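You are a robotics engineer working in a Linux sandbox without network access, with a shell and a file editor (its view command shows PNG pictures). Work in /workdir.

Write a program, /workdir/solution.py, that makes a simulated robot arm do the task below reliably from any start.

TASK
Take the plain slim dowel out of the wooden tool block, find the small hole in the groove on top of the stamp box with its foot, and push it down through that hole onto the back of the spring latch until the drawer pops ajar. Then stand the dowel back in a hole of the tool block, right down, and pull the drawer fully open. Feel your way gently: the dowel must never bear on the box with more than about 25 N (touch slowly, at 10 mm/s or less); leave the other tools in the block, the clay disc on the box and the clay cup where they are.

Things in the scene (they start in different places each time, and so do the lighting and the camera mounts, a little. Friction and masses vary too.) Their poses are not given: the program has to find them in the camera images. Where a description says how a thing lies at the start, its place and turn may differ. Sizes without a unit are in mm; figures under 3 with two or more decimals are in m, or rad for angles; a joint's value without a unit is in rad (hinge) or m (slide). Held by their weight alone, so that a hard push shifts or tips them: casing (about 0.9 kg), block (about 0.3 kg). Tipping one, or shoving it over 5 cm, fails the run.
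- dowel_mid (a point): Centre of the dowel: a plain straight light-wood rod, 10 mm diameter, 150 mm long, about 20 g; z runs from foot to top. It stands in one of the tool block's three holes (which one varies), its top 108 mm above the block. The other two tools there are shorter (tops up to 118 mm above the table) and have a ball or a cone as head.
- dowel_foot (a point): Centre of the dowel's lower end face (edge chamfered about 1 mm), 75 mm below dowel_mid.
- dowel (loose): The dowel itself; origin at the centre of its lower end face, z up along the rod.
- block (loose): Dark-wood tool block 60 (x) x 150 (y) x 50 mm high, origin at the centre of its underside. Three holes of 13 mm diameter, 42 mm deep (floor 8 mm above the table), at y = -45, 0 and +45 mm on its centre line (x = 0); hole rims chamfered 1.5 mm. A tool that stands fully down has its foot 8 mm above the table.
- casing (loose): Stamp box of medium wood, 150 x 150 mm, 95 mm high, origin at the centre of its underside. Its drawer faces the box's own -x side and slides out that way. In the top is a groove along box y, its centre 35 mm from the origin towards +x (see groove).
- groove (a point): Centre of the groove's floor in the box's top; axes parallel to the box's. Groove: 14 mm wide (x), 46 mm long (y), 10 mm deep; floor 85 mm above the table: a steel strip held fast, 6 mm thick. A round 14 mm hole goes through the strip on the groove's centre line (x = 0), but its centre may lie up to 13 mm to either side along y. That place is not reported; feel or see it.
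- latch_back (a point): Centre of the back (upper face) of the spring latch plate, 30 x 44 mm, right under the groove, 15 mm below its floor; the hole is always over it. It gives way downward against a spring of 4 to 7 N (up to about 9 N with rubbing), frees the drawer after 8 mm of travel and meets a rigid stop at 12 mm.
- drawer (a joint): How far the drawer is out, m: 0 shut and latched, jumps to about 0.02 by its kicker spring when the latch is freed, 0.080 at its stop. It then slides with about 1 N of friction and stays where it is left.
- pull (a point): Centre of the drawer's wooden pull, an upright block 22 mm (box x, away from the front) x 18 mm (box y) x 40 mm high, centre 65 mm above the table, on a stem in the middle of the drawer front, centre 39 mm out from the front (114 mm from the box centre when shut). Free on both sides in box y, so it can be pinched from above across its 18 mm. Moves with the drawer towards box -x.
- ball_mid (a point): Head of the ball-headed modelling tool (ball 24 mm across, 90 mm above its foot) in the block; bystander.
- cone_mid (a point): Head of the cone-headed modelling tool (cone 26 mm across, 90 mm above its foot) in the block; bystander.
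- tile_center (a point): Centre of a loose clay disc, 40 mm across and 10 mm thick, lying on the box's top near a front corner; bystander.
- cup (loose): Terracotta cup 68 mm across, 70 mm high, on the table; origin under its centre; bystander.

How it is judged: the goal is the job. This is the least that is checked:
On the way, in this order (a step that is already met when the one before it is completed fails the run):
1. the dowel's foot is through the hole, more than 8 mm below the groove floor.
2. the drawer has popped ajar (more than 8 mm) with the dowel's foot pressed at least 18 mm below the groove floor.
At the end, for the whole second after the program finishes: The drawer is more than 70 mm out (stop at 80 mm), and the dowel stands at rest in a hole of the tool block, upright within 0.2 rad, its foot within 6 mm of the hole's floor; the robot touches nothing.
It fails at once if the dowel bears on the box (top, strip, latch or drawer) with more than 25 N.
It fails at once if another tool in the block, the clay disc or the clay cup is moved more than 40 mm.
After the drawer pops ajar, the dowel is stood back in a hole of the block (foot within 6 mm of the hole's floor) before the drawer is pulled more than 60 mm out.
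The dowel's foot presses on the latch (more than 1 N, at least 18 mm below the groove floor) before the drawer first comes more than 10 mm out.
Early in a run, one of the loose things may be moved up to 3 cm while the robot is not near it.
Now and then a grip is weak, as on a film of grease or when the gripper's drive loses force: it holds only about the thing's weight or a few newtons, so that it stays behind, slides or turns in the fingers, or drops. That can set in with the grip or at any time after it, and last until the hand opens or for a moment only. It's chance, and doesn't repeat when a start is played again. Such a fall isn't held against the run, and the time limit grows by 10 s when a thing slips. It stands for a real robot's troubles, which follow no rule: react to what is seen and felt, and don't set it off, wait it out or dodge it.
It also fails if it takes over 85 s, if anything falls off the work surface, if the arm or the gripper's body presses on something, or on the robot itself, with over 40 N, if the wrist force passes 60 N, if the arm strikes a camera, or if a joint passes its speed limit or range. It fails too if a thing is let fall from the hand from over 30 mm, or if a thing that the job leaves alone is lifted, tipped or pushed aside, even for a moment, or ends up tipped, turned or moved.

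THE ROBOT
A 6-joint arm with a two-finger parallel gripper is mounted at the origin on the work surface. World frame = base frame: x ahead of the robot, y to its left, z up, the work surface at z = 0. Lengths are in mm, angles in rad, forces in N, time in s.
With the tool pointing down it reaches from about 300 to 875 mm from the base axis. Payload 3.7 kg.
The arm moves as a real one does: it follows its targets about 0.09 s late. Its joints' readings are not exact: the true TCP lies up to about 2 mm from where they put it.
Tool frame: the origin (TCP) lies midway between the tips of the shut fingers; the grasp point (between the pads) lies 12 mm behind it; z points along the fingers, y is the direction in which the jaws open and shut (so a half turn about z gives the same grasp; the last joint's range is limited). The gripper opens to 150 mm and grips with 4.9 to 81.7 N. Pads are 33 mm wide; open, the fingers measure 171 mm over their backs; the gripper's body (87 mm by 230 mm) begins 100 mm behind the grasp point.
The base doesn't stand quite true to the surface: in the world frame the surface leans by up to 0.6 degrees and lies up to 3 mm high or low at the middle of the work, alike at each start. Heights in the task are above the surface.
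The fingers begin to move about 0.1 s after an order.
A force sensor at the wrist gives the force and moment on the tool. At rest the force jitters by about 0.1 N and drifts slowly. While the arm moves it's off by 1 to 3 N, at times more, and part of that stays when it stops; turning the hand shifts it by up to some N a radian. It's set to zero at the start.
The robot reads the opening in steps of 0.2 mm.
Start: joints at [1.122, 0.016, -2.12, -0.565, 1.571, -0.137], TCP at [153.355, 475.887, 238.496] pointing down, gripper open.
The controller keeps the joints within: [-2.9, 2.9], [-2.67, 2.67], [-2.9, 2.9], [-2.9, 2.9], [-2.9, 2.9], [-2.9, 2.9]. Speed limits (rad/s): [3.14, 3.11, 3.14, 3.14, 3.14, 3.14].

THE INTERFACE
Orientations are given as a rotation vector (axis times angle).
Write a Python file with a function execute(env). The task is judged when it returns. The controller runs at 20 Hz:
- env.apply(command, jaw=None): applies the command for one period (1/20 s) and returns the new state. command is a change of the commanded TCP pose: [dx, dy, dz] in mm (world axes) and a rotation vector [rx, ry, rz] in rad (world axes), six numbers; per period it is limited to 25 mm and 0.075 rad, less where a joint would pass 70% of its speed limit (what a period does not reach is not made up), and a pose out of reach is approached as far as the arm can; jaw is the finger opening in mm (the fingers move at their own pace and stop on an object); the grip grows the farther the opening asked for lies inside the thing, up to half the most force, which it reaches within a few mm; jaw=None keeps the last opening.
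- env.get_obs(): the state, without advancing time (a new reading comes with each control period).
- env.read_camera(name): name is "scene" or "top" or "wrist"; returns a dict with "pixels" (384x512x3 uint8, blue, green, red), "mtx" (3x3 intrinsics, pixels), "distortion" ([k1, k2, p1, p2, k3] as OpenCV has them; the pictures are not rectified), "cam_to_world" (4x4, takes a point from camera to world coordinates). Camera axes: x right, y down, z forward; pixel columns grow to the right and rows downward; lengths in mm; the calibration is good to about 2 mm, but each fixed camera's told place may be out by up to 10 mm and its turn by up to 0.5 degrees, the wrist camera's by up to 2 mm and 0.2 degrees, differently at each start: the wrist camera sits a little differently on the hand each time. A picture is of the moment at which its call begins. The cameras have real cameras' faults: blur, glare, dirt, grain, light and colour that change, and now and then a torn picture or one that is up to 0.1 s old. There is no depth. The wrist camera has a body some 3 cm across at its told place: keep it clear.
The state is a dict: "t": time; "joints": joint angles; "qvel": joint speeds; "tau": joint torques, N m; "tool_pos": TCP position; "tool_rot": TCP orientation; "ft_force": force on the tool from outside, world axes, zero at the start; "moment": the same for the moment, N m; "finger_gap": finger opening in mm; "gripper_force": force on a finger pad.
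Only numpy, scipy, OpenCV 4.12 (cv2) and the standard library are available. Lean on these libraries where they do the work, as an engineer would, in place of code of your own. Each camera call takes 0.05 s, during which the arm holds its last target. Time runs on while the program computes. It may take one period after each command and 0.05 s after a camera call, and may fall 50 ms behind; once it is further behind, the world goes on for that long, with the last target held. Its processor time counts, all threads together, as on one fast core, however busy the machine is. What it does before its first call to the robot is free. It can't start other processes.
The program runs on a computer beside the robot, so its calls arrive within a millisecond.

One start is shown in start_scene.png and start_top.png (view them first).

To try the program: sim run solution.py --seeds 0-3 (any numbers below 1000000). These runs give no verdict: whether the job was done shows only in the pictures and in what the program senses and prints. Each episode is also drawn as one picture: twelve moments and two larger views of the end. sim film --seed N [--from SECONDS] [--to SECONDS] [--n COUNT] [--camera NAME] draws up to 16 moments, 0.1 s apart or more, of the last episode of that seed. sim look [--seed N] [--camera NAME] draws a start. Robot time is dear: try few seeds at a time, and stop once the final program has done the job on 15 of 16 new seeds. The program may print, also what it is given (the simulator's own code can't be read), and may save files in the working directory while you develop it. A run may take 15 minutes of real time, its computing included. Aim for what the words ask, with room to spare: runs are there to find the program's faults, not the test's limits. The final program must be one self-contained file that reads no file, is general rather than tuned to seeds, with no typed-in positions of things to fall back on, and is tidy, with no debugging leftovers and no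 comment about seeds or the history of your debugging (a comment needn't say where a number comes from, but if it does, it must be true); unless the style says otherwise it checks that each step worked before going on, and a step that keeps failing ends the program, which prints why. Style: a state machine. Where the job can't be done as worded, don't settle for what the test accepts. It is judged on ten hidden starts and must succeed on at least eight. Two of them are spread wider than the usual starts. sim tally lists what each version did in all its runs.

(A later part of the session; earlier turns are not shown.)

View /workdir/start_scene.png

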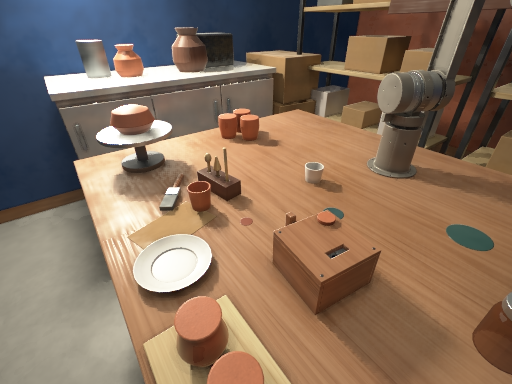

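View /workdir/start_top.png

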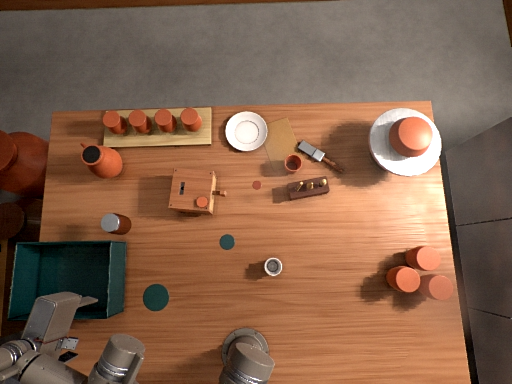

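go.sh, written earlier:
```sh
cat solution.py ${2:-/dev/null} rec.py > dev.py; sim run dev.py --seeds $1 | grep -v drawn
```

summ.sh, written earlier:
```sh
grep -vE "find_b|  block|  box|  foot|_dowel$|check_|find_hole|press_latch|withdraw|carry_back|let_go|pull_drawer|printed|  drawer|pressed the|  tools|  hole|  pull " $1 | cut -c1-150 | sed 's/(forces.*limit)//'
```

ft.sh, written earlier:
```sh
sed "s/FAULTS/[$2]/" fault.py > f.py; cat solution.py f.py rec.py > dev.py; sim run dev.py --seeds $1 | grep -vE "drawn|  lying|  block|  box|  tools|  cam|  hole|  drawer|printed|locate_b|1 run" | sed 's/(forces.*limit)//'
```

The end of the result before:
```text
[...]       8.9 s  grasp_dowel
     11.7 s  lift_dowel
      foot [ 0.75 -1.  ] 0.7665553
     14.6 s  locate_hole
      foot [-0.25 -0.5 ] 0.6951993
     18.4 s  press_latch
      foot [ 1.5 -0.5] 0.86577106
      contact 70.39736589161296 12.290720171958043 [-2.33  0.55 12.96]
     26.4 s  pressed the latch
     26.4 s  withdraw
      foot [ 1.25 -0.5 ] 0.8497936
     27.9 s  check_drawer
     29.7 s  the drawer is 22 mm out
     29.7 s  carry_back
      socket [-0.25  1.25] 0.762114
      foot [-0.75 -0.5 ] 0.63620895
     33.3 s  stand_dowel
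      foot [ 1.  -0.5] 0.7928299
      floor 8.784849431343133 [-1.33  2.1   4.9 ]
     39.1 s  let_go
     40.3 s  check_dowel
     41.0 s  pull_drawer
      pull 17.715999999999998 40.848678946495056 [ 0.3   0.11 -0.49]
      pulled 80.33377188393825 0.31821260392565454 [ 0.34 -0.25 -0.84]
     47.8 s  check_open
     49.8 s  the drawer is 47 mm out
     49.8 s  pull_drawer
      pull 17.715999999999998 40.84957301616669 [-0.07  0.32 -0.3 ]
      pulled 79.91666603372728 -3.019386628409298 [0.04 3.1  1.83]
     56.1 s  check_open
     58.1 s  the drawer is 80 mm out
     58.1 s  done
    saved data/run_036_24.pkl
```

```bash
cd /workdir; python3 - <<'E'
s=open('solution.py').read()
def rep(a,b):
    global s
    assert s.count(a)==1,(a,s.count(a)); s=s.replace(a,b)
def between(a,b,new):
    global s
    i=s.index(a);j=s.index(b,i);s=s[:i]+new+s[j:]
rep("score.max() > 0.4 else None","score.max() > 0.45 else None")
rep("np.arange(-12, 24, 0.25)","np.arange(-8, 24, 0.25)")
rep('''        return foot is not None and grip.seen_at(foot[0])
''','''        grip.in_sight = foot is not None
        return grip.in_sight and grip.seen_at(foot[0])
''')
rep("length, length, 0.0, 0.0\n","length, length, 0.0, 0.0\n        self.in_sight = False  # whether the last look found the foot\n")
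between("    def aim(self, point)","    # States\n",'''    def aim(self, point, surface):
        """Bring the foot down to a point over a hole, and check it there against the hole's dark.

        The dowel may stick out farther than is known, so the last of the way is felt; all of it,
        and slowly, if the foot was not seen. What it could meet lies at height `surface` or above.
        """
        arm, grip = self.arm, self.grip
        goal = point - grip.offset(arm.turn)
        arm.move(np.r_[goal[:2], arm.goal[2]], settle=0)
        if grip.in_sight:
            arm.move_to_height(min(arm.goal[2], goal[2] + 30), settle=0)
        arm.zero = arm.force
        if arm.feel_down(goal[2], 4.5, 35 if grip.in_sight else 10):
            arm.halt()
            self.say("the dowel sticks out farther than it seemed")
            grip.length = arm.pos[2] - surface
            arm.move_to_height(point[2] + grip.length)
        for _ in range(2):
            self.hover(point)
            if not self.foot_has_moved():
                break

''')
rep("self.aim(place(self.box, GROOVE_X, self.hole_y, BOX_TOP + 7))","self.aim(place(self.box, GROOVE_X, self.hole_y, BOX_TOP + 6), self.box[2] + LATCH)")
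between("        arm, grip = self.arm, self.grip\n        over = place(self.block, 0, self.socket_y, 0)","        self.lower_into_block()","        self.aim(place(self.block, 0, self.socket_y, BLOCK_TOP + 8), self.block[2] + BLOCK_TOP)\n")
rep("self.line_up_foot(place(self.box, GROOVE_X, 0, GROOVE_FLOOR + 5))","self.line_up_foot(place(self.box, GROOVE_X, 0, GROOVE_FLOOR + 5) - 10 * heading(self.arm.yaw))")
rep('''        moved = foot is not None and abs(foot[0]) > 4 and grip.seen_at(foot[0])
        if foot is not None and not moved:''','''        grip.in_sight = foot is not None
        moved = grip.in_sight and abs(foot[0]) > 4 and grip.seen_at(foot[0])
        if grip.in_sight and not moved:''')
rep('''        self.arm.move(point - self.grip.offset(self.arm.turn), speed=200, settle=0.25)
''','''        self.arm.move(point - self.grip.offset(self.arm.turn), speed=100, settle=0.2)
''')
open('solution.py','w').write(s)
E
cat > t10.py <<'E'
from t6 import *
import solution,sys
solution.print=lambda *a:None
for n in map(int,sys.argv[1:]):
  for v in views(n):
    if 400<v.eye[2]<415 and v.eye[1]<0:
        g=guess_blocks(v,v.eye[:2],75);b=fit_block(v,g[0]) if g else None
        if b is not None: sc=tool_scores(v,b);print(n,b,sc.ravel(),sc[0]-sc[1],standing_dowel(sc))
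E
python3 t10.py 35; python3 show.py 35 m.png; bash ft.sh 38 "('locate_hole',1.0,10.4,.11)"
```

View /workdir/m.png

```text
35 [ 459.68 -358.96    0.71    3.04] [0.58 0.67 0.8  0.8  0.78 0.47] [-0.23 -0.1   0.33] 45.0
35 [ 460.61 -357.78   -0.72    3.04] [0.59 0.56 0.8  0.81 0.74 0.51] [-0.21 -0.18  0.3 ] 45.0
35 [ 460.6  -357.71   -0.72    3.04] [0.59 0.65 0.42 0.81 0.78 0.47] [-0.22 -0.13 -0.06] None
35 [ 459.81 -358.45    0.72    3.04] [0.6  0.67 0.8  0.8  0.78 0.5 ] [-0.21 -0.1   0.3 ] 45.0
35 [ 460.86 -357.68   -0.72    3.04] [0.59 0.65 0.42 0.81 0.78 0.47] [-0.22 -0.13 -0.05] None
35 [ 459.76 -358.72    0.72    3.04] [0.6  0.67 0.8  0.8  0.78 0.49] [-0.2  -0.1   0.31] 45.0
seed 38: ran (60.33 s, 0.23 s of it while the program computed)
  peaks : {'wrist_N': 12.33, 'joint_speed': 0.67}
    FAULT ('locate_hole', 1.0, 10.4, 0.11)
      9.1 s  grasp_dowel
     12.0 s  lift_dowel
      foot [ 0.25 -1.5 ] 0.60780895
     14.9 s  locate_hole
      foot [ 3.25 -0.75] 0.35396567
     18.2 s  press_latch
     22.0 s  the dowel sticks out farther than it seemed
      foot [ 3.25 -0.75] 0.72635233
      foot [ 2.11 -0.75] 0.802463
      contact 57.41733315592376 12.317941025129159 [-0.2  -0.24 12.39]
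     31.9 s  pressed the latch
     31.9 s  withdraw
      foot [ 4.58 -0.75] 0.81688195
     33.3 s  check_drawer
     34.9 s  the drawer is 23 mm out
     34.9 s  carry_back
      socket [-1.25 -0.75] 0.6429569
      foot [ 3.33 -0.75] 0.715445
     38.6 s  the dowel has moved in the fingers
     38.6 s  stand_dowel
      foot [ 6.33 -0.75] 0.8275808
      foot [ 2.61 -0.75] 0.6772815
      floor -2.79954463650796 [ 0.15 -0.    4.63]
     48.4 s  let_go
     49.4 s  check_dowel
     50.4 s  pull_drawer
      pull 17.715999999999998 40.84931015968323 [ 0.02 -0.17 -0.11]
      pulled 80.03711004048563 -1.275556500332986 [0.57 1.33 0.13]
     56.9 s  check_open
     58.9 s  the drawer is 77 mm out
     58.9 s  done
    saved data/run_037_782.pkl
```

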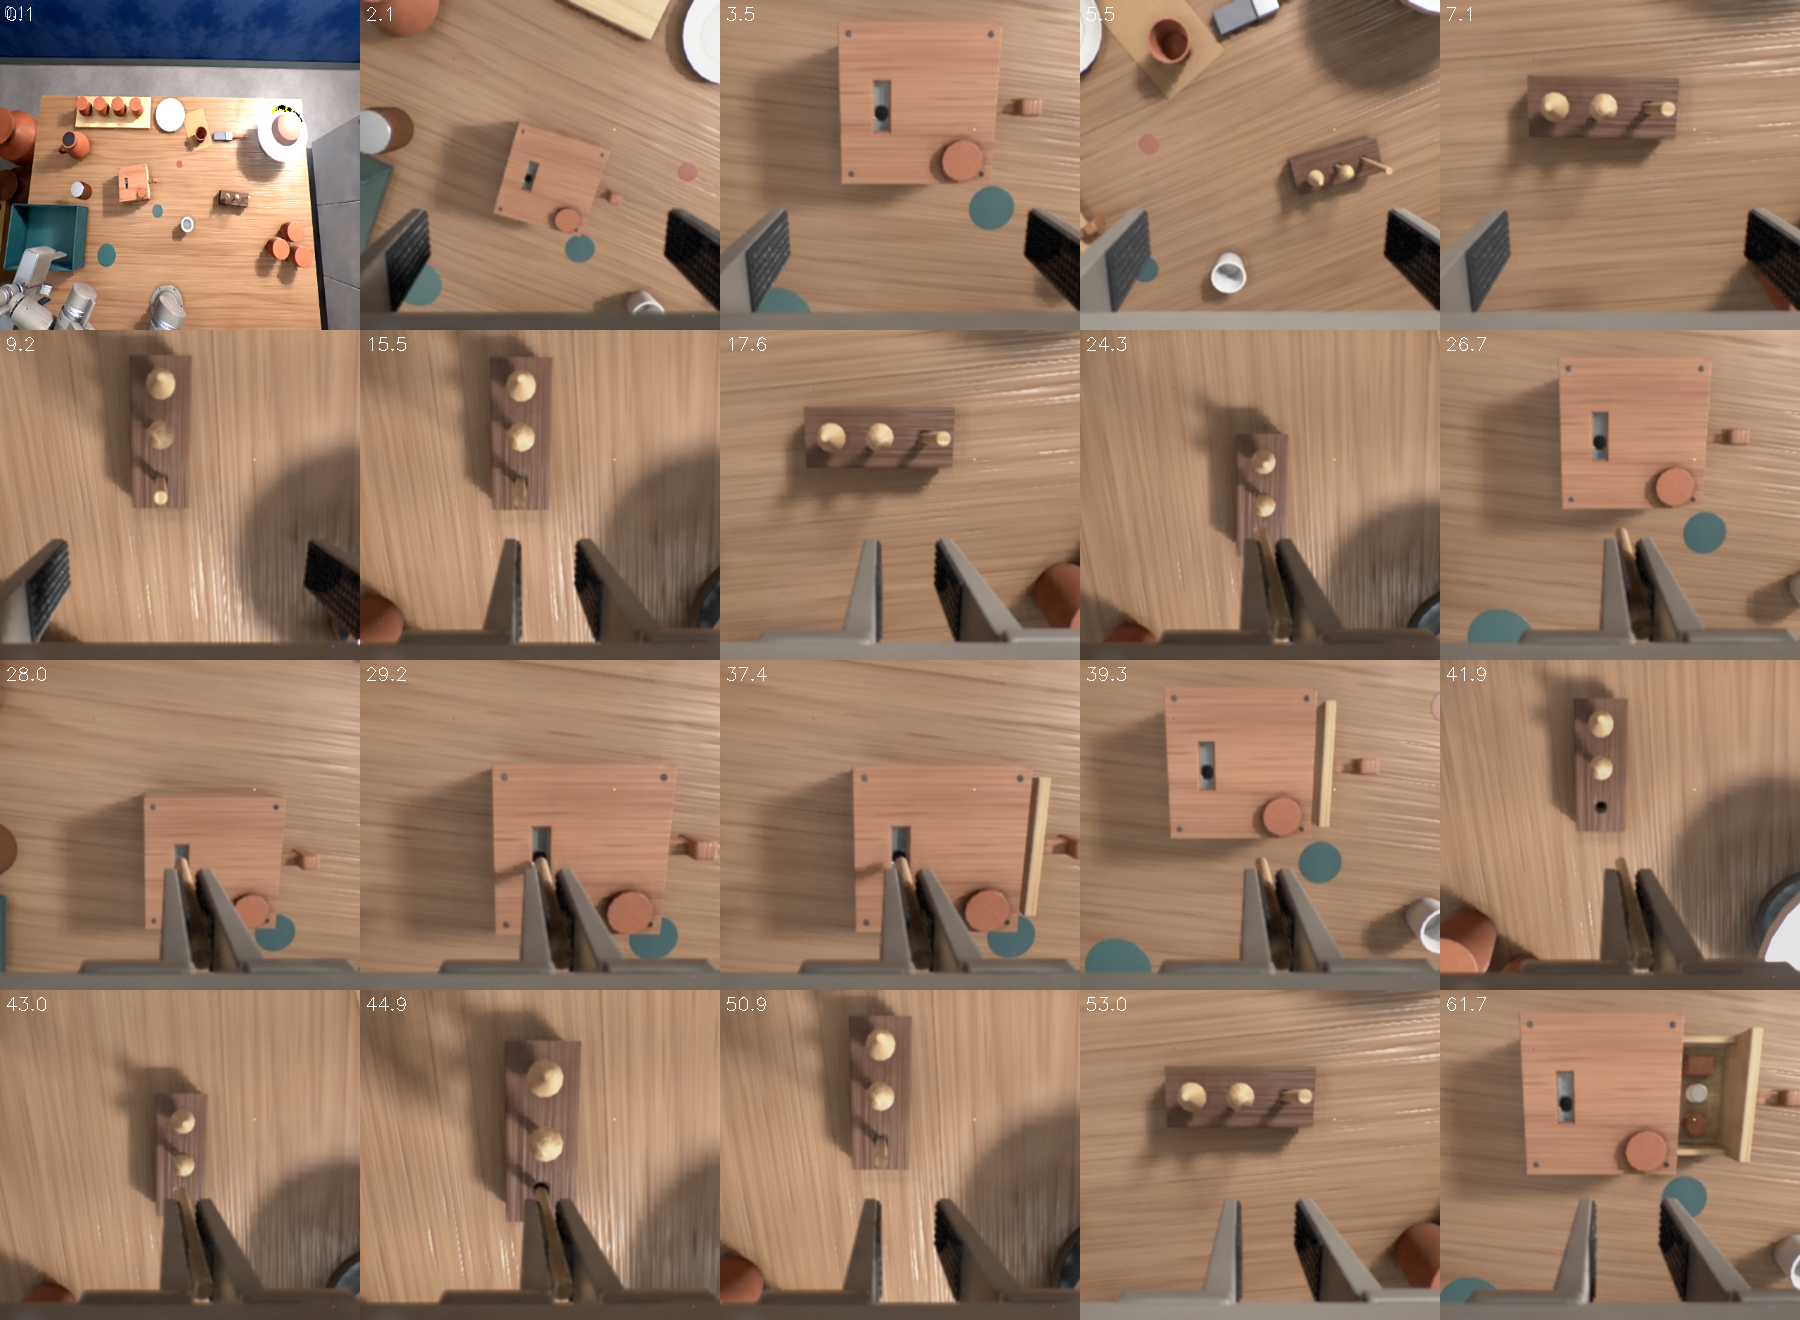

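```bash
cd /workdir; cat > t11.py <<'E'
from t6 import *
from mont import *
ahead=np.array([78.5,-17])
def variants(v):
    lin=np.exp(v.log);m=np.median(lin[170:230,250:310,1]);b,g,r=cv2.split(lin/m)
    yield 'log',v.yellow/.06,v.light/.3
    yield 'lin',(1.3*g-.3*r-b)/.06,g/.3
    yield 'linRB',(.5*r+.5*g-b)/.08,g/.4
    yield 'linRB2',(.5*r+.5*g-b)/.15,g/.6
    yield 'mix',((.5*r+.5*g-b)/.12+v.yellow/.12),g/.4
R={};I=[]
for n in list(range(7,19))+[30,33,35,36]:
    log,shots=pickle.load(open(glob.glob('data/run_%03d_*'%n)[0],'rb'));w=[s for s in shots[1:] if s['name']=='wrist'][::2]
    V=[v for v,s in zip(views(n),w) if 8<s['obs']['finger_gap']<11]
    if len(V)<9: continue
    V=[V[k] for k in (0,2,3,4,7,8)];o={}
    C=grid([0],span(6,.25));E=arc(4.9,bearing(ahead)+span(1.6,.2));tw=lambda v:(lambda xy:v.in_hand(np.insert(xy,2,72,axis=-1)))
    C=grid(span(6,.25),span(6,.25));y=C[light_rim(V[0],tw(V[0]),C,E,1.2).argmax()][1]+.4
    for v in V:
        C=grid(np.arange(-8,24,.25),[y]);E=arc(4.9,bearing(ahead)+span(1.0,.2))
        for name,a,b in variants(v):
            ya,l=(v.fall(tw(v),C,E,i,1.2) for i in (a,b));s=saturate(ya+np.maximum(l,-.3*l)).mean(1)
            o.setdefault(name,[]).append((C[s.argmax(),0],s.max(),s[abs(C[:,0]-C[s.argmax(),0])>4].max()))
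    for k in o: R.setdefault(k,[]).append(o[k])
for k,r in R.items():
    r=np.array(r);d=r[...,0]-r[:,:1,0];print(k,'mean',d.mean(0),'sd',d.std(0),'max',abs(d).max(0),'minscore',r[...,1].min(0),'2nd',r[...,2].max(0))
for n in (34,37):
    v=[v for v in views(n) if v.eye[1]>0 and v.eye[2]>455][-1 if n==34 else 2]
    I.append(cv2.resize(np.clip(np.exp(v.log[150:260,230:340])*1.2,0,255).astype('u1'),None,fx=6,fy=6,interpolation=cv2.INTER_CUBIC))
mont(I,2)
E
python3 t11.py
```

View /workdir/m.png

```text
log mean [ 0.   -1.57 -0.5  -0.53  1.28 -0.63] sd [0.   4.26 4.15 4.23 5.36 4.5 ] max [ 0.   17.25 15.75 16.   21.25 17.25] minscore [0.53 0.24 0.51 0.51 0.47 0.66] 2nd [0.54 0.53 0.64 0.56 0.57 0.69]
lin mean [ 0.   -2.5  -1.52 -1.52  1.52 -2.37] sd [0.   6.11 6.36 6.41 5.62 6.08] max [ 0.   19.25 18.25 18.25 22.5  18.5 ] minscore [0.5  0.34 0.4  0.34 0.46 0.56] 2nd [0.56 0.32 0.42 0.46 0.65 0.66]
linRB mean [ 0.   -1.13 -0.8  -0.72  6.12 -1.17] sd [ 0.    4.33  4.14  4.29 10.12  4.34] max [ 0.   17.25 16.25 16.5  24.   17.25] minscore [0.36 0.42 0.46 0.45 0.42 0.55] 2nd [0.56 0.29 0.48 0.52 0.59 0.67]
linRB2 mean [ 0.   -2.22 -1.85 -1.75  5.03 -2.18] sd [0.   5.56 5.41 5.55 9.07 5.6 ] max [ 0.   16.75 16.   16.25 24.25 17.  ] minscore [0.28 0.31 0.33 0.32 0.32 0.43] 2nd [0.44 0.19 0.35 0.38 0.48 0.55]
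mix mean [ 0.   -1.27 -0.58 -0.55  3.   -1.05] sd [0.   4.3  4.15 4.29 7.81 4.36] max [ 0.   17.25 16.   16.25 24.   17.25] minscore [0.46 0.34 0.48 0.48 0.44 0.61] 2nd [0.56 0.37 0.54 0.56 0.61 0.69]
```

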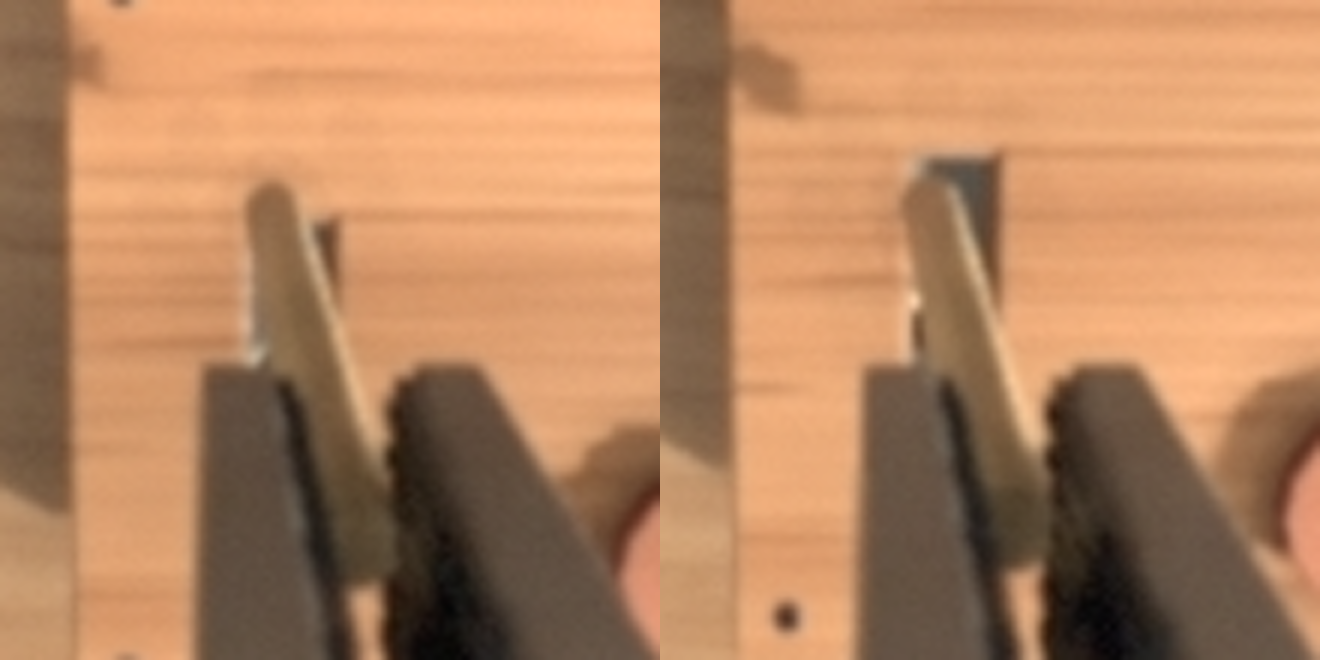

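```bash
cd /workdir; sed -i 's/            o.setdefault(name,\[\]).append.*/            k=np.argmax(s-(abs(C[:,0])>3.5)*(.08+.008*abs(C[:,0])));o.setdefault(name,[]).append((C[k,0],s[k],s[abs(C[:,0]-C[k,0])>4].max()))/; /^for n in (34,37)/,$d' t11.py; python3 t11.py
```

```text
log mean [ 0.   -0.4   0.63  0.58 -0.33  0.5 ] sd [0.   0.8  0.77 0.83 0.53 0.63] max [0.   1.75 2.   2.   1.5  1.75] minscore [0.53 0.24 0.51 0.51 0.33 0.66] 2nd [0.64 0.53 0.58 0.56 0.65 0.66]
lin mean [ 0.   -0.1   0.43  0.4  -0.1   0.03] sd [0.   0.44 0.38 0.62 0.36 0.68] max [0.  1.  1.5 2.  1.  2. ] minscore [0.5  0.34 0.34 0.34 0.46 0.56] 2nd [0.56 0.32 0.42 0.46 0.65 0.66]
linRB mean [ 0.   -1.13 -0.8  -0.75 -0.05 -1.17] sd [0.   4.33 4.14 4.27 0.36 4.34] max [ 0.   17.25 16.25 16.5   0.5  17.25] minscore [0.36 0.42 0.46 0.45 0.31 0.55] 2nd [0.56 0.29 0.48 0.52 0.63 0.67]
linRB2 mean [ 0.   -1.13 -0.77 -0.7  -0.03 -1.1 ] sd [0.   4.19 4.08 4.21 0.31 4.3 ] max [ 0.   16.75 16.   16.25  0.5  17.  ] minscore [0.28 0.31 0.33 0.32 0.24 0.43] 2nd [0.44 0.19 0.35 0.38 0.5  0.55]
mix mean [ 0.   -0.1   0.58  0.55 -0.2   0.12] sd [0.   0.53 0.53 0.73 0.42 0.55] max [0.   1.   1.75 2.25 1.   1.5 ] minscore [0.46 0.34 0.48 0.48 0.37 0.61] 2nd [0.6  0.37 0.54 0.56 0.63 0.69]
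```

```bash
cd /workdir; python3 - <<'E'
s=open('solution.py').read()
def rep(a,b):
    global s
    assert s.count(a)==1,(a,s.count(a)); s=s.replace(a,b)
def between(a,b,new):
    global s
    i=s.index(a);j=s.index(b,i);s=s[:i]+new+s[j:]
between("def find_foot(","def find_drawer",'''def find_foot(view, length, expected, sideways):
    """Where the held dowel's foot appears in the plane `length` beyond the fingertips (tool x, y), or None.

    Turning in the fingers shifts it along x, sliding out shifts it towards the camera's nadir; `sideways`
    also frees its y, which needs a wide backdrop. The farther from `expected`, the clearer it must show.
    """
    def to_world(xy):
        return view.in_hand(np.insert(xy, 2, length, axis=-1))

    nadir = (view.hand.T @ (view.eye - view.tcp))[:2] - expected
    shifts = np.vstack([grid(np.arange(-8, 16, 0.25), span(2, 0.25) if sideways else [0]),
                        np.outer(np.arange(3, 22, 0.25), nadir / nadir[0])])
    tip = arc(4.9, bearing(nadir) + span(1.6 if sideways else 1.0, 0.2))
    b, g, r = cv2.split(np.exp(view.log))  # in linear light, blur does not displace an edge
    exposure = np.median(view.sample(to_world(expected + grid(span(24, 3), span(24, 3))[None]), g))
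    yellow, light = (view.fall(to_world, expected + shifts, tip, img / exposure, 1.2)
                     for img in (1.3 * g - 0.3 * r - b, g))
    score = light_rim(yellow, light)
    away = abs(shifts[:, 0])
    best = np.argmax(score - (away > 3.5) * (0.08 + 0.008 * away))
    print("  foot", expected + shifts[best], score[best])  #DBG
    return expected + shifts[best] if score[best] > 0.38 else None


''')
between("def light_rim(","def dark_wood",'''def light_rim(yellow, light):
    """Per row of falls in yellowness and brightness, how well they outline light wood on a duller ground."""
    return saturate(yellow / 0.06 + np.maximum(light, -0.3 * light) / 0.3).mean(1)


''')
between("def tool_scores(","def find_hole",'''def tool_scores(view, block):
    """Per hole of the block, how well the dowel's top face (first row) and a tool's head (second) fit over it."""
    angles = np.arange(24) * np.pi / 12
    tops, heads = [], []
    for y in HOLES_Y:
        fall = view.fall(level(block, HOLE_FLOOR + DOWEL), grid(span(11, 0.5), y + span(11, 0.5)),
                         arc(5, angles), view.light - 2 * view.red, 1.2)
        tops.append(saturate(fall / 0.2).mean(1).max())
        falls = (view.fall(level(block, 96), grid(span(7, 1), y + span(7, 1)), arc(12.3, angles), img, 2.0)
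                 for img in (view.yellow, view.light))
        heads.append(light_rim(*falls).max())
    return np.array([tops, heads])


def standing_dowel(scores):
    """The y of the hole in which the dowel stands: plainly the one without a head, and not empty. Or None."""
    tops, heads = scores
    slimness = 0.5 * tops - heads
    _, second, slim = np.argsort(slimness)
    plain = slimness[slim] - slimness[second] > 0.12
    return HOLES_Y[slim] if plain and tops[slim] + heads[slim] > 0.8 else None


''')
rep("grip.x, grip.y = foot[0], foot[1] / 2  # the jaws centre it, so its y is taken only half seriously","grip.x, grip.y = foot[0], foot[1] / 2  # midway between where it is seen and the jaws' middle")
open('solution.py','w').write(s)
E
bash ft.sh 38 "('locate_hole',1.0,10.4,.11)"; bash go.sh 100-107 > o.txt; bash summ.sh o.txt | grep -v "  cam\|saved"; grep -h "  foot" o.txt | tr -s ' ' | paste - - - - - -
```

```text
seed 38: ran (60.71 s, 0.16 s of it while the program computed)
  peaks : {'wrist_N': 12.86, 'joint_speed': 0.67}
    FAULT ('locate_hole', 1.0, 10.4, 0.11)
      9.1 s  grasp_dowel
     12.0 s  lift_dowel
      foot [-0.75 -1.5 ] 0.6055844
     14.9 s  locate_hole
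      foot [12.   -3.85] 0.4257046
     18.2 s  the dowel has moved in the fingers
     18.2 s  press_latch
      foot [ 1.5  -0.75] 0.49045336
      contact 92.61347599418426 0.40007175341693824 [-0.59 -0.36 12.69]
     22.2 s  missed the hole
      contact 80.15857044481481 12.297491308328517 [-0.14 -0.48 12.83]
     27.9 s  pressed the latch
     27.9 s  withdraw
      foot [ 3.07 -1.55] 0.6044206
     29.4 s  the dowel slips in the fingers
      foot [ 3.32 -1.61] 0.63742185
     34.7 s  check_drawer
     36.3 s  the drawer is 23 mm out
     36.3 s  carry_back
      socket [-1.25 -1.  ] 0.652364
      foot [-1.93 -0.75] 0.46538582
     40.0 s  stand_dowel
      foot [-0.93 -0.75] 0.61053425
      floor -5.912252143662585 [ 0.17 -0.06  4.94]
     48.9 s  let_go
     49.8 s  check_dowel
     50.9 s  pull_drawer
      pull 17.715999999999998 40.84941565990448 [ 0.26 -0.01 -0.27]
      pulled 80.0059117419021 -0.9465763420624914 [ 1.09  1.04 -0.32]
     57.3 s  check_open
     59.3 s  the drawer is 77 mm out
     59.3 s  done
    saved data/run_038_782.pkl
seed 100: ran (53.94 s, 0.24 s of it while the program computed)
  peaks : {'wrist_N': 12.51, 'joint_speed': 0.61}
      0.0 s  locate_box
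      3.5 s  locate_block
     15.0 s  locate_hole
      contact 70.57380187568215 12.266476852329788 [-3.34 -1.19 12.31]
     31.4 s  the drawer is 23 mm out
      socket [ 1.  -0.5] 0.65455127
     39.0 s  the foot is on the rim
     40.5 s  the foot is on the rim
     42.2 s  the foot is on the rim
     43.9 s  the foot is on the rim
     45.6 s  the foot is on the rim
     47.2 s  the foot is on the rim
     48.9 s  the foot is on the rim
     50.7 s  the foot is on the rim
     52.4 s  the foot is on the rim
     52.6 s  giving up: the dowel finds no way into the block
seed 101: ran (54.14 s, 0.24 s of it while the program computed)
  peaks : {'wrist_N': 12.99, 'joint_speed': 0.5}
      0.0 s  locate_box
      3.5 s  locate_block
     15.2 s  locate_hole
      contact 69.16340955592088 12.28880286180646 [-1.59 -0.99 12.57]
     31.3 s  the drawer is 24 mm out
      socket [-0.25 -0.5 ] 0.7167383
     39.2 s  the foot is on the rim
     40.8 s  the foot is on the rim
     42.5 s  the foot is on the rim
     44.1 s  the foot is on the rim
     45.7 s  the foot is on the rim
     47.4 s  the foot is on the rim
     49.1 s  the foot is on the rim
     50.9 s  the foot is on the rim
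     52.6 s  the foot is on the rim
     52.8 s  giving up: the dowel finds no way into the block
seed 102: ran (52.63 s, 0.17 s of it while the program computed)
  peaks : {'wrist_N': 12.26, 'joint_speed': 0.61}
      0.0 s  locate_box
      3.5 s  locate_block
     14.8 s  locate_hole
      contact 70.42472451340782 12.25650480229072 [-2.23 -0.43 12.05]
     30.9 s  the drawer is 22 mm out
      socket [0.25 0.25] 0.5035524
      floor 6.444969369631579 [-1.04  0.63  5.03]
      pulled 80.07080341972872 -2.843684731965778 [ 1.23  2.68 -0.88]
     51.2 s  the drawer is 80 mm out
     51.2 s  done
seed 103: ran (53.79 s, 0.24 s of it while the program computed)
  peaks : {'wrist_N': 12.48, 'joint_speed': 0.63}
      0.0 s  locate_box
      3.5 s  locate_block
     15.2 s  locate_hole
      contact 69.73447462420457 12.28398665788123 [-2.14 -0.92 12.1 ]
     31.3 s  the drawer is 24 mm out
      socket [-0.75  1.25] 0.6853523
      floor 9.388371717454845 [-2.45  1.65  7.41]
      pulled 80.33360155602998 -0.7746669794614119 [ 0.96  0.54 -1.36]
     52.4 s  the drawer is 80 mm out
     52.4 s  done
seed 104: ran (54.58 s, 0.23 s of it while the program computed)
  peaks : {'wrist_N': 12.13, 'joint_speed': 0.49}
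      0.0 s  locate_box
      3.4 s  locate_block
     14.8 s  locate_hole
      contact 70.80754532857712 12.272891603061197 [-2.4  -0.3  12.06]
     30.7 s  the drawer is 23 mm out
      socket [0. 0.] 0.6439187
     38.8 s  the foot is on the rim
      floor 9.079284464626042 [-1.47  0.99  6.69]
      pulled 80.3520490483102 -1.280213384620425 [ 1.24  0.98 -0.17]
     53.1 s  the drawer is 80 mm out
     53.1 s  done
seed 105: ran (54.84 s, 0.19 s of it while the program computed)
  peaks : {'wrist_N': 12.8, 'joint_speed': 0.6}
      0.0 s  locate_box
      3.4 s  locate_block
     14.7 s  locate_hole
      contact 69.3798938933522 12.28134766665545 [-3.16 -0.31 12.18]
     30.9 s  the drawer is 24 mm out
      socket [ 0.  -1.5] 0.7666778
     38.7 s  the foot is on the rim
      floor 8.82722501444735 [-0.88  0.66  5.21]
      pulled 80.3585376539191 -1.083227404429886 [0.97 1.08 0.16]
     53.4 s  the drawer is 78 mm out
     53.4 s  done
seed 106: ran (53.82 s, 0.17 s of it while the program computed)
  peaks : {'wrist_N': 13.38, 'joint_speed': 0.63}
      0.0 s  locate_box
      3.4 s  locate_block
     15.1 s  locate_hole
      contact 69.137454951788 12.301872814909672 [-2.42 -1.04 13.56]
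     31.3 s  the drawer is 23 mm out
      socket [0.75 1.75] 0.6648489
      floor 10.778970013933431 [-2.68  2.25 10.37]
      pulled 80.22589121581302 -1.1231770786482436 [ 1.27  1.08 -0.25]
     52.4 s  the drawer is 80 mm out
     52.4 s  done
seed 107: ran (54.18 s, 0.23 s of it while the program computed)
  peaks : {'wrist_N': 13.81, 'joint_speed': 0.57}
      0.0 s  locate_box
      3.5 s  locate_block
     15.9 s  locate_hole
      contact 70.21512052918449 12.284841068032677 [-3.23 -2.05 12.95]
     32.1 s  the drawer is 23 mm out
      socket [-1.75  1.25] 0.75565815
      floor 9.39103318398297 [-1.6   1.34  6.96]
      pulled 80.25885019490616 -1.435189488538018 [0.56 1.54 0.05]
     52.8 s  the drawer is 80 mm out
     52.8 s  done
8 run
 foot [-0.5 -1.25] 0.3854468	 foot [ 0. -0.62] 0.44192198	 foot [ 0. -0.62] 0.5793961	 foot [-0.25 -0.62] 0.59245753	 foot [ 0. -0.62] 0.7251134	 foot [-0.25 -0.62] 0.73733747
 foot [-0.5 0. ] 0.8854457	 foot [-0.25 0. ] 0.47760648	 foot [-0.5 0. ] 0.76019377	 foot [0. 0.] 0.75056547	 foot [0. 0.] 0.8846695	 foot [-4. 0.] 0.7710754
 foot [-7.25 0. ] 0.80469567	 foot [ 0. -1.25] 0.41885093	 foot [ 0.25 -0.62] 0.5463257	 foot [ 0.5 -0.62] 0.641735	 foot [ 0.5 -0.62] 0.66831946	 foot [ 0.5 -0.62] 0.8281081
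 foot [-1. -0.62] 0.7673456	 foot [ 0. -1.25] 0.61676496	 foot [ 0.75 -0.62] 0.6499428	 foot [ 0.75 -0.62] 0.72732145	 foot [ 1. -0.62] 0.74468863	 foot [-0.25 -0.62] 0.58272475
 foot [ 0. -0.62] 0.7433487	 foot [ 0.25 -0.75] 0.82415724	 foot [ 0.5 -0.38] 0.62878186	 foot [ 0.5 -0.38] 0.71150917	 foot [ 0.5 -0.38] 0.7293939	 foot [ 0.25 -0.38] 0.83327734
 foot [-2.5 -0.38] 0.7747416	 foot [-0.25 -0.38] 0.77255416	 foot [-0.75 -0.5 ] 0.49370512	 foot [ 0. -0.25] 0.5351317	 foot [ 0. -0.25] 0.69244045	 foot [ 0.25 -0.25] 0.7017141
 foot [ 0.25 -0.25] 0.85242003	 foot [ 0. -0.25] 0.86488837	 foot [0.25 0.25] 0.8321434	 foot [-0.5 0.12] 0.495101	 foot [0.25 0.12] 0.7167423	 foot [0.75 0.12] 0.691189
 foot [-0.25 0.12] 0.51730365	 foot [0.75 0.12] 0.745207	 foot [ 0. -0.25] 0.5919782	 foot [ 1. -0.12] 0.69177794	 foot [ 1. -0.12] 0.75259376	 foot [ 1.25 -0.12] 0.7816759
 foot [ 0.75 -0.12] 0.563257	 foot [ 0.75 -0.12] 0.75393385
```

```bash
cd /workdir; grep -E "^seed|saved" o.txt | cut -c1-40 | paste - -; grep -A48 "seed 100" o.txt | sed -n 4,45p; n=$(grep -A80 "seed 100" o.txt | grep -m1 saved | sed 's/.*run_0*\([0-9]*\)_.*/\1/'); python3 tr.py $n 11.2 12.3 3; python3 tr.py $n 36 40.6 2; python3 show.py $n m.png
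```

View /workdir/m.png

```text
seed 100: ran (53.94 s, 0.24 s of it whi	    saved data/run_039_920.pkl
seed 101: ran (54.14 s, 0.24 s of it whi	    saved data/run_040_810.pkl
seed 102: ran (52.63 s, 0.17 s of it whi	    saved data/run_041_839.pkl
seed 103: ran (53.79 s, 0.24 s of it whi	    saved data/run_042_551.pkl
seed 104: ran (54.58 s, 0.23 s of it whi	    saved data/run_043_76.pkl
seed 105: ran (54.84 s, 0.19 s of it whi	    saved data/run_045_356.pkl
seed 106: ran (53.82 s, 0.17 s of it whi	    saved data/run_044_286.pkl
seed 107: ran (54.18 s, 0.23 s of it whi	    saved data/run_046_270.pkl
      0.0 s  locate_box
      box [598.51 218.02   4.21   1.24]
      3.5 s  locate_block
      block [ 532.82 -239.81    0.      0.09] [ 534.94 -238.38    2.84    0.14]
      block [ 537.94 -235.38    0.      0.09] [ 537.68 -235.42    2.14    0.14]
      cam [-0.34  2.88] 45.0 [0.65 0.66 0.77 0.79 0.84 0.52]
      9.2 s  grasp_dowel
     12.1 s  lift_dowel
      foot [-0.5  -1.25] 0.3854468
     15.0 s  locate_hole
      box [599.79 220.48   4.     1.24]
      hole 12.0
      foot [ 0.   -0.62] 0.44192198
     18.9 s  press_latch
      foot [ 0.   -0.62] 0.5793961
      contact 70.57380187568215 12.266476852329788 [-3.34 -1.19 12.31]
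     28.0 s  pressed the latch
     28.0 s  withdraw
      foot [-0.25 -0.62] 0.59245753
     29.5 s  check_drawer
      box [600.04 220.3    3.88   1.24]
      drawer 23.0 0.73522687
     31.4 s  the drawer is 23 mm out
     31.4 s  carry_back
      block [ 534.78 -235.48    0.      0.09] [ 535.77 -235.4     2.46    0.13]
      socket [ 1.  -0.5] 0.65455127
      foot [ 0.   -0.62] 0.7251134
     34.7 s  stand_dowel
      foot [-0.25 -0.62] 0.73733747
     39.0 s  the foot is on the rim
     40.5 s  the foot is on the rim
     42.2 s  the foot is on the rim
     43.9 s  the foot is on the rim
     45.6 s  the foot is on the rim
     47.2 s  the foot is on the rim
     48.9 s  the foot is on the rim
     50.7 s  the foot is on the rim
     52.4 s  the foot is on the rim
     52.6 s  giving up: the dowel finds no way into the block
    saved data/run_039_920.pkl
seed 101: ran (54.14 s, 0.24 s of it while the program computed)
  peaks (forces smoothed over 0.04 s; joint_speed as a share of its limit): {'wrist_N': 12.99, 'joint_speed': 0.5}
11.34 [ 527.87 -191.07   89.52] [ 0.00 -0.03 -3.11] [ 0.60  0.68 -0.27] [-0.01 -0.01 -0.00] 34.1 0.0 None
11.49 [ 527.86 -191.12   81.92] [ 0.00  0.00  0.00] [ 0.83  0.42 -0.24] [-0.01 -0.01 -0.01] 34.1 0.0 None
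11.64 [ 528.32 -191.32   82.03] [ 0.00  0.00  0.00] [ 0.46  0.30  0.00] [-0.00 -0.00  0.00] 34.1 0.0 None
11.79 [ 528.44 -191.38   82.41] [ 0.00  0.00  0.00] [ 0.36  0.46  0.07] [ 0.00  0.01  0.00] 30.1 0.0 0
11.94 [ 528.49 -191.41   82.59] [ 0.00  0.00  0.00] [ 0.45  0.55 -0.19] [-0.01 -0.01  0.01] 9.1 40.9 None
12.09 [ 528.50 -191.41   82.60] [ 0.00  0.00  0.00] [ 0.57  0.27 -0.34] [ 0.01  0.00  0.00] 9.1 40.9 None
12.24 [ 528.50 -191.41   82.62] [ 0.00  0.00  0.00] [ 0.43  0.24 -0.23] [-0.00  0.02  0.01] 9.1 40.9 None
36.04 [ 530.00 -190.83  186.14] [ 0.00  0.00 -6.29] [-1.68  1.99  0.83] [-0.00  0.01 -0.01] 9.1 40.9 None
36.14 [ 529.70 -190.68  173.10] [ 0.00  0.00 -4.05] [-2.19  1.77 -1.15] [-0.01  0.01 -0.00] 9.1 40.8 None
36.24 [ 529.42 -190.54  164.52] [ 0.00  0.00 -0.91] [-1.60  1.98 -0.77] [-0.01  0.01 -0.00] 9.1 40.8 None
36.34 [ 530.02 -190.84  161.87] [ 0.00  0.00 -1.67] [-0.81  1.64 -0.03] [-0.01  0.01 -0.02] 9.1 40.8 None
36.44 [ 530.81 -191.38  160.12] [ 0.00  0.00 -1.67] [-0.25  1.85  0.43] [-0.03  0.01 -0.01] 9.1 40.9 None
36.54 [ 530.58 -191.43  156.62] [ 0.00  0.00 -1.67] [-0.56  1.75  0.35] [ 0.00  0.01 -0.02] 9.1 40.9 None
36.64 [ 530.34 -191.40  152.83] [ 0.00  0.00 -1.67] [-0.40  2.42 -0.19] [-0.00  0.02 -0.01] 9.1 40.8 None
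36.74 [ 530.26 -191.42  149.27] [ 0.01 -0.00 -1.67] [-0.89  1.81  0.29] [-0.02  0.02  0.00] 9.1 40.9 None
36.84 [ 530.25 -191.43  145.85] [ 0.00  0.00 -1.67] [-0.75  1.73  0.24] [-0.00  0.02 -0.00] 9.1 40.9 None
36.94 [ 530.24 -191.43  142.47] [ 0.00  0.00 -1.67] [-1.46  1.70  0.05] [-0.01  0.01 -0.02] 9.1 40.8 None
37.04 [ 530.22 -191.42  139.11] [ 0.00  0.00 -1.67] [-0.94  2.47 -0.51] [-0.01  0.01 -0.01] 9.1 40.8 None
37.14 [ 530.22 -191.42  135.76] [ 0.00  0.00 -1.67] [-0.60  2.44  0.29] [ 0.00  0.01 -0.01] 9.1 40.9 None
37.24 [ 529.84 -191.23  132.86] [ 0.00  0.00  0.00] [-1.26  1.59 -0.70] [-0.01  0.02 -0.01] 9.1 40.9 None
37.34 [ 529.82 -191.22  132.61] [ 0.00  0.00  0.00] [-1.14  1.96 -0.13] [-0.00  0.01 -0.02] 9.1 40.8 None
37.54 [ 529.84 -191.33  132.65] [ 0.07 -0.13 -0.46] [-1.19  1.89 -0.18] [-0.00  0.04 -0.02] 9.1 40.9 None
37.64 [ 530.54 -191.91  133.06] [ 0.07 -0.13 -0.46] [-0.92  2.10  0.43] [-0.02  0.02 -0.02] 9.1 40.9 None
37.74 [ 530.65 -192.14  132.21] [ 0.00  0.00  0.00] [-0.73  2.28 -0.08] [-0.00  0.02 -0.02] 9.1 40.9 None
37.84 [ 530.44 -192.04  131.75] [ 0.00  0.00  0.00] [-1.17  2.22 -0.23] [-0.01  0.02 -0.01] 9.1 40.8 None
37.94 [ 530.45 -192.03  131.74] [ 0.00  0.00  0.00] [-1.34  2.17  0.00] [-0.02  0.03 -0.01] 9.1 40.9 None
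38.04 [ 530.44 -192.03  131.69] [ 0.00  0.00  0.00] [-1.03  2.43  0.01] [-0.02  0.02 -0.00] 9.1 40.9 None
38.14 [ 530.49 -192.05  131.47] [ 0.00  0.00 -0.50] [-1.12  2.43  0.05] [ 0.00  0.02 -0.01] 9.1 40.9 None
38.24 [ 530.41 -192.01  130.41] [ 0.00  0.00 -0.50] [-1.26  2.21 -0.08] [-0.01  0.01 -0.03] 9.1 40.8 None
38.34 [ 530.29 -191.95  129.18] [ 0.00  0.00 -0.50] [-1.36  2.09  0.11] [ 0.00  0.01 -0.03] 9.1 40.9 None
38.44 [ 530.30 -191.95  128.16] [ 0.00  0.00 -0.50] [-1.24  2.17 -0.24] [-0.02  0.01 -0.01] 9.1 40.9 None
38.54 [ 530.32 -191.96  127.20] [ 0.00  0.00 -0.50] [-1.17  2.26  0.20] [-0.01  0.02 -0.01] 9.1 40.8 None
38.64 [ 530.33 -191.96  126.24] [ 0.00  0.00 -0.50] [-1.09  2.37  0.11] [ 0.00  0.01 -0.01] 9.1 40.9 None
38.74 [ 530.33 -191.97  125.26] [ 0.00  0.00 -0.50] [-0.87  2.29  0.35] [-0.00  0.03 -0.02] 9.1 40.8 None
38.84 [ 530.34 -191.97  124.27] [ 0.00  0.00 -0.50] [-0.89  1.81  0.02] [-0.01  0.01 -0.01] 9.1 40.9 None
38.94 [ 530.61 -192.11  123.63] [ 0.00  0.00 -0.50] [-2.53  2.75  5.19] [ 0.27  0.59 -0.00] 9.1 40.9 None
39.04 [ 530.79 -192.19  123.47] [ 0.00  0.00  0.61] [-3.11  3.38  6.69] [ 0.40  0.77 -0.01] 9.1 40.9 None
39.14 [ 530.19 -191.89  123.71] [ 0.00  0.00  1.73] [-0.78  2.41 -0.39] [-0.01  0.01 -0.01] 9.1 40.9 None
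39.24 [ 529.51 -191.58  125.96] [ 0.00  0.00  0.61] [-1.32  1.98 -0.79] [-0.01  0.03 -0.01] 9.1 40.9 None
39.34 [ 530.23 -191.88  128.91] [-0.31  1.49 -0.00] [-1.14  2.25  0.24] [-0.05  0.02 -0.01] 9.1 40.9 None
39.44 [ 530.18 -189.86  129.53] [-0.14  0.68 -0.00] [-1.13  1.59  0.23] [ 0.01 -0.00 -0.01] 9.1 40.9 None
39.54 [ 529.33 -187.64  129.00] [ 0.00  0.00  0.00] [-0.97  2.18 -0.22] [ 0.00  0.03 -0.01] 9.1 40.8 None
39.64 [ 529.23 -187.41  128.92] [ 0.00  0.00  0.00] [-1.15  2.01 -0.16] [-0.01  0.02 -0.00] 9.1 40.9 None
39.74 [ 529.24 -187.42  128.92] [ 0.00  0.00  0.00] [-1.08  2.09 -0.20] [-0.02  0.01 -0.01] 9.1 40.9 None
39.84 [ 529.35 -187.48  129.03] [ 0.00  0.00  0.00] [-1.15  2.15 -0.15] [-0.01 -0.00 -0.01] 9.1 40.8 None
39.94 [ 529.61 -187.61  129.25] [ 0.00  0.00 -0.50] [-0.89  2.07 -0.06] [-0.01  0.01 -0.00] 9.1 40.8 None
40.04 [ 529.88 -187.77  129.18] [ 0.00  0.00 -0.50] [-1.21  1.64 -0.10] [-0.00  0.01 -0.02] 9.1 40.9 None
40.14 [ 529.71 -187.69  127.88] [ 0.00  0.00 -0.50] [-1.03  1.75 -0.42] [-0.01  0.01 -0.02] 9.1 40.9 None
40.24 [ 529.55 -187.61  126.41] [ 0.00  0.00 -0.50] [-0.67  1.84 -0.40] [-0.01  0.01 -0.01] 9.1 40.8 None
40.34 [ 529.50 -187.58  125.17] [ 0.00  0.00 -0.50] [-0.66  1.64 -0.05] [-0.00  0.01 -0.02] 9.1 40.9 None
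40.44 [ 529.60 -187.64  124.20] [ 0.00  0.00 -0.50] [-1.99  2.04  2.96] [ 0.05  0.27 -0.01] 9.1 40.9 None
40.54 [ 529.91 -187.95  123.75] [ 0.00  0.00  1.51] [-1.71  1.70  4.94] [-0.10  0.27 -0.01] 9.1 40.8 None
```

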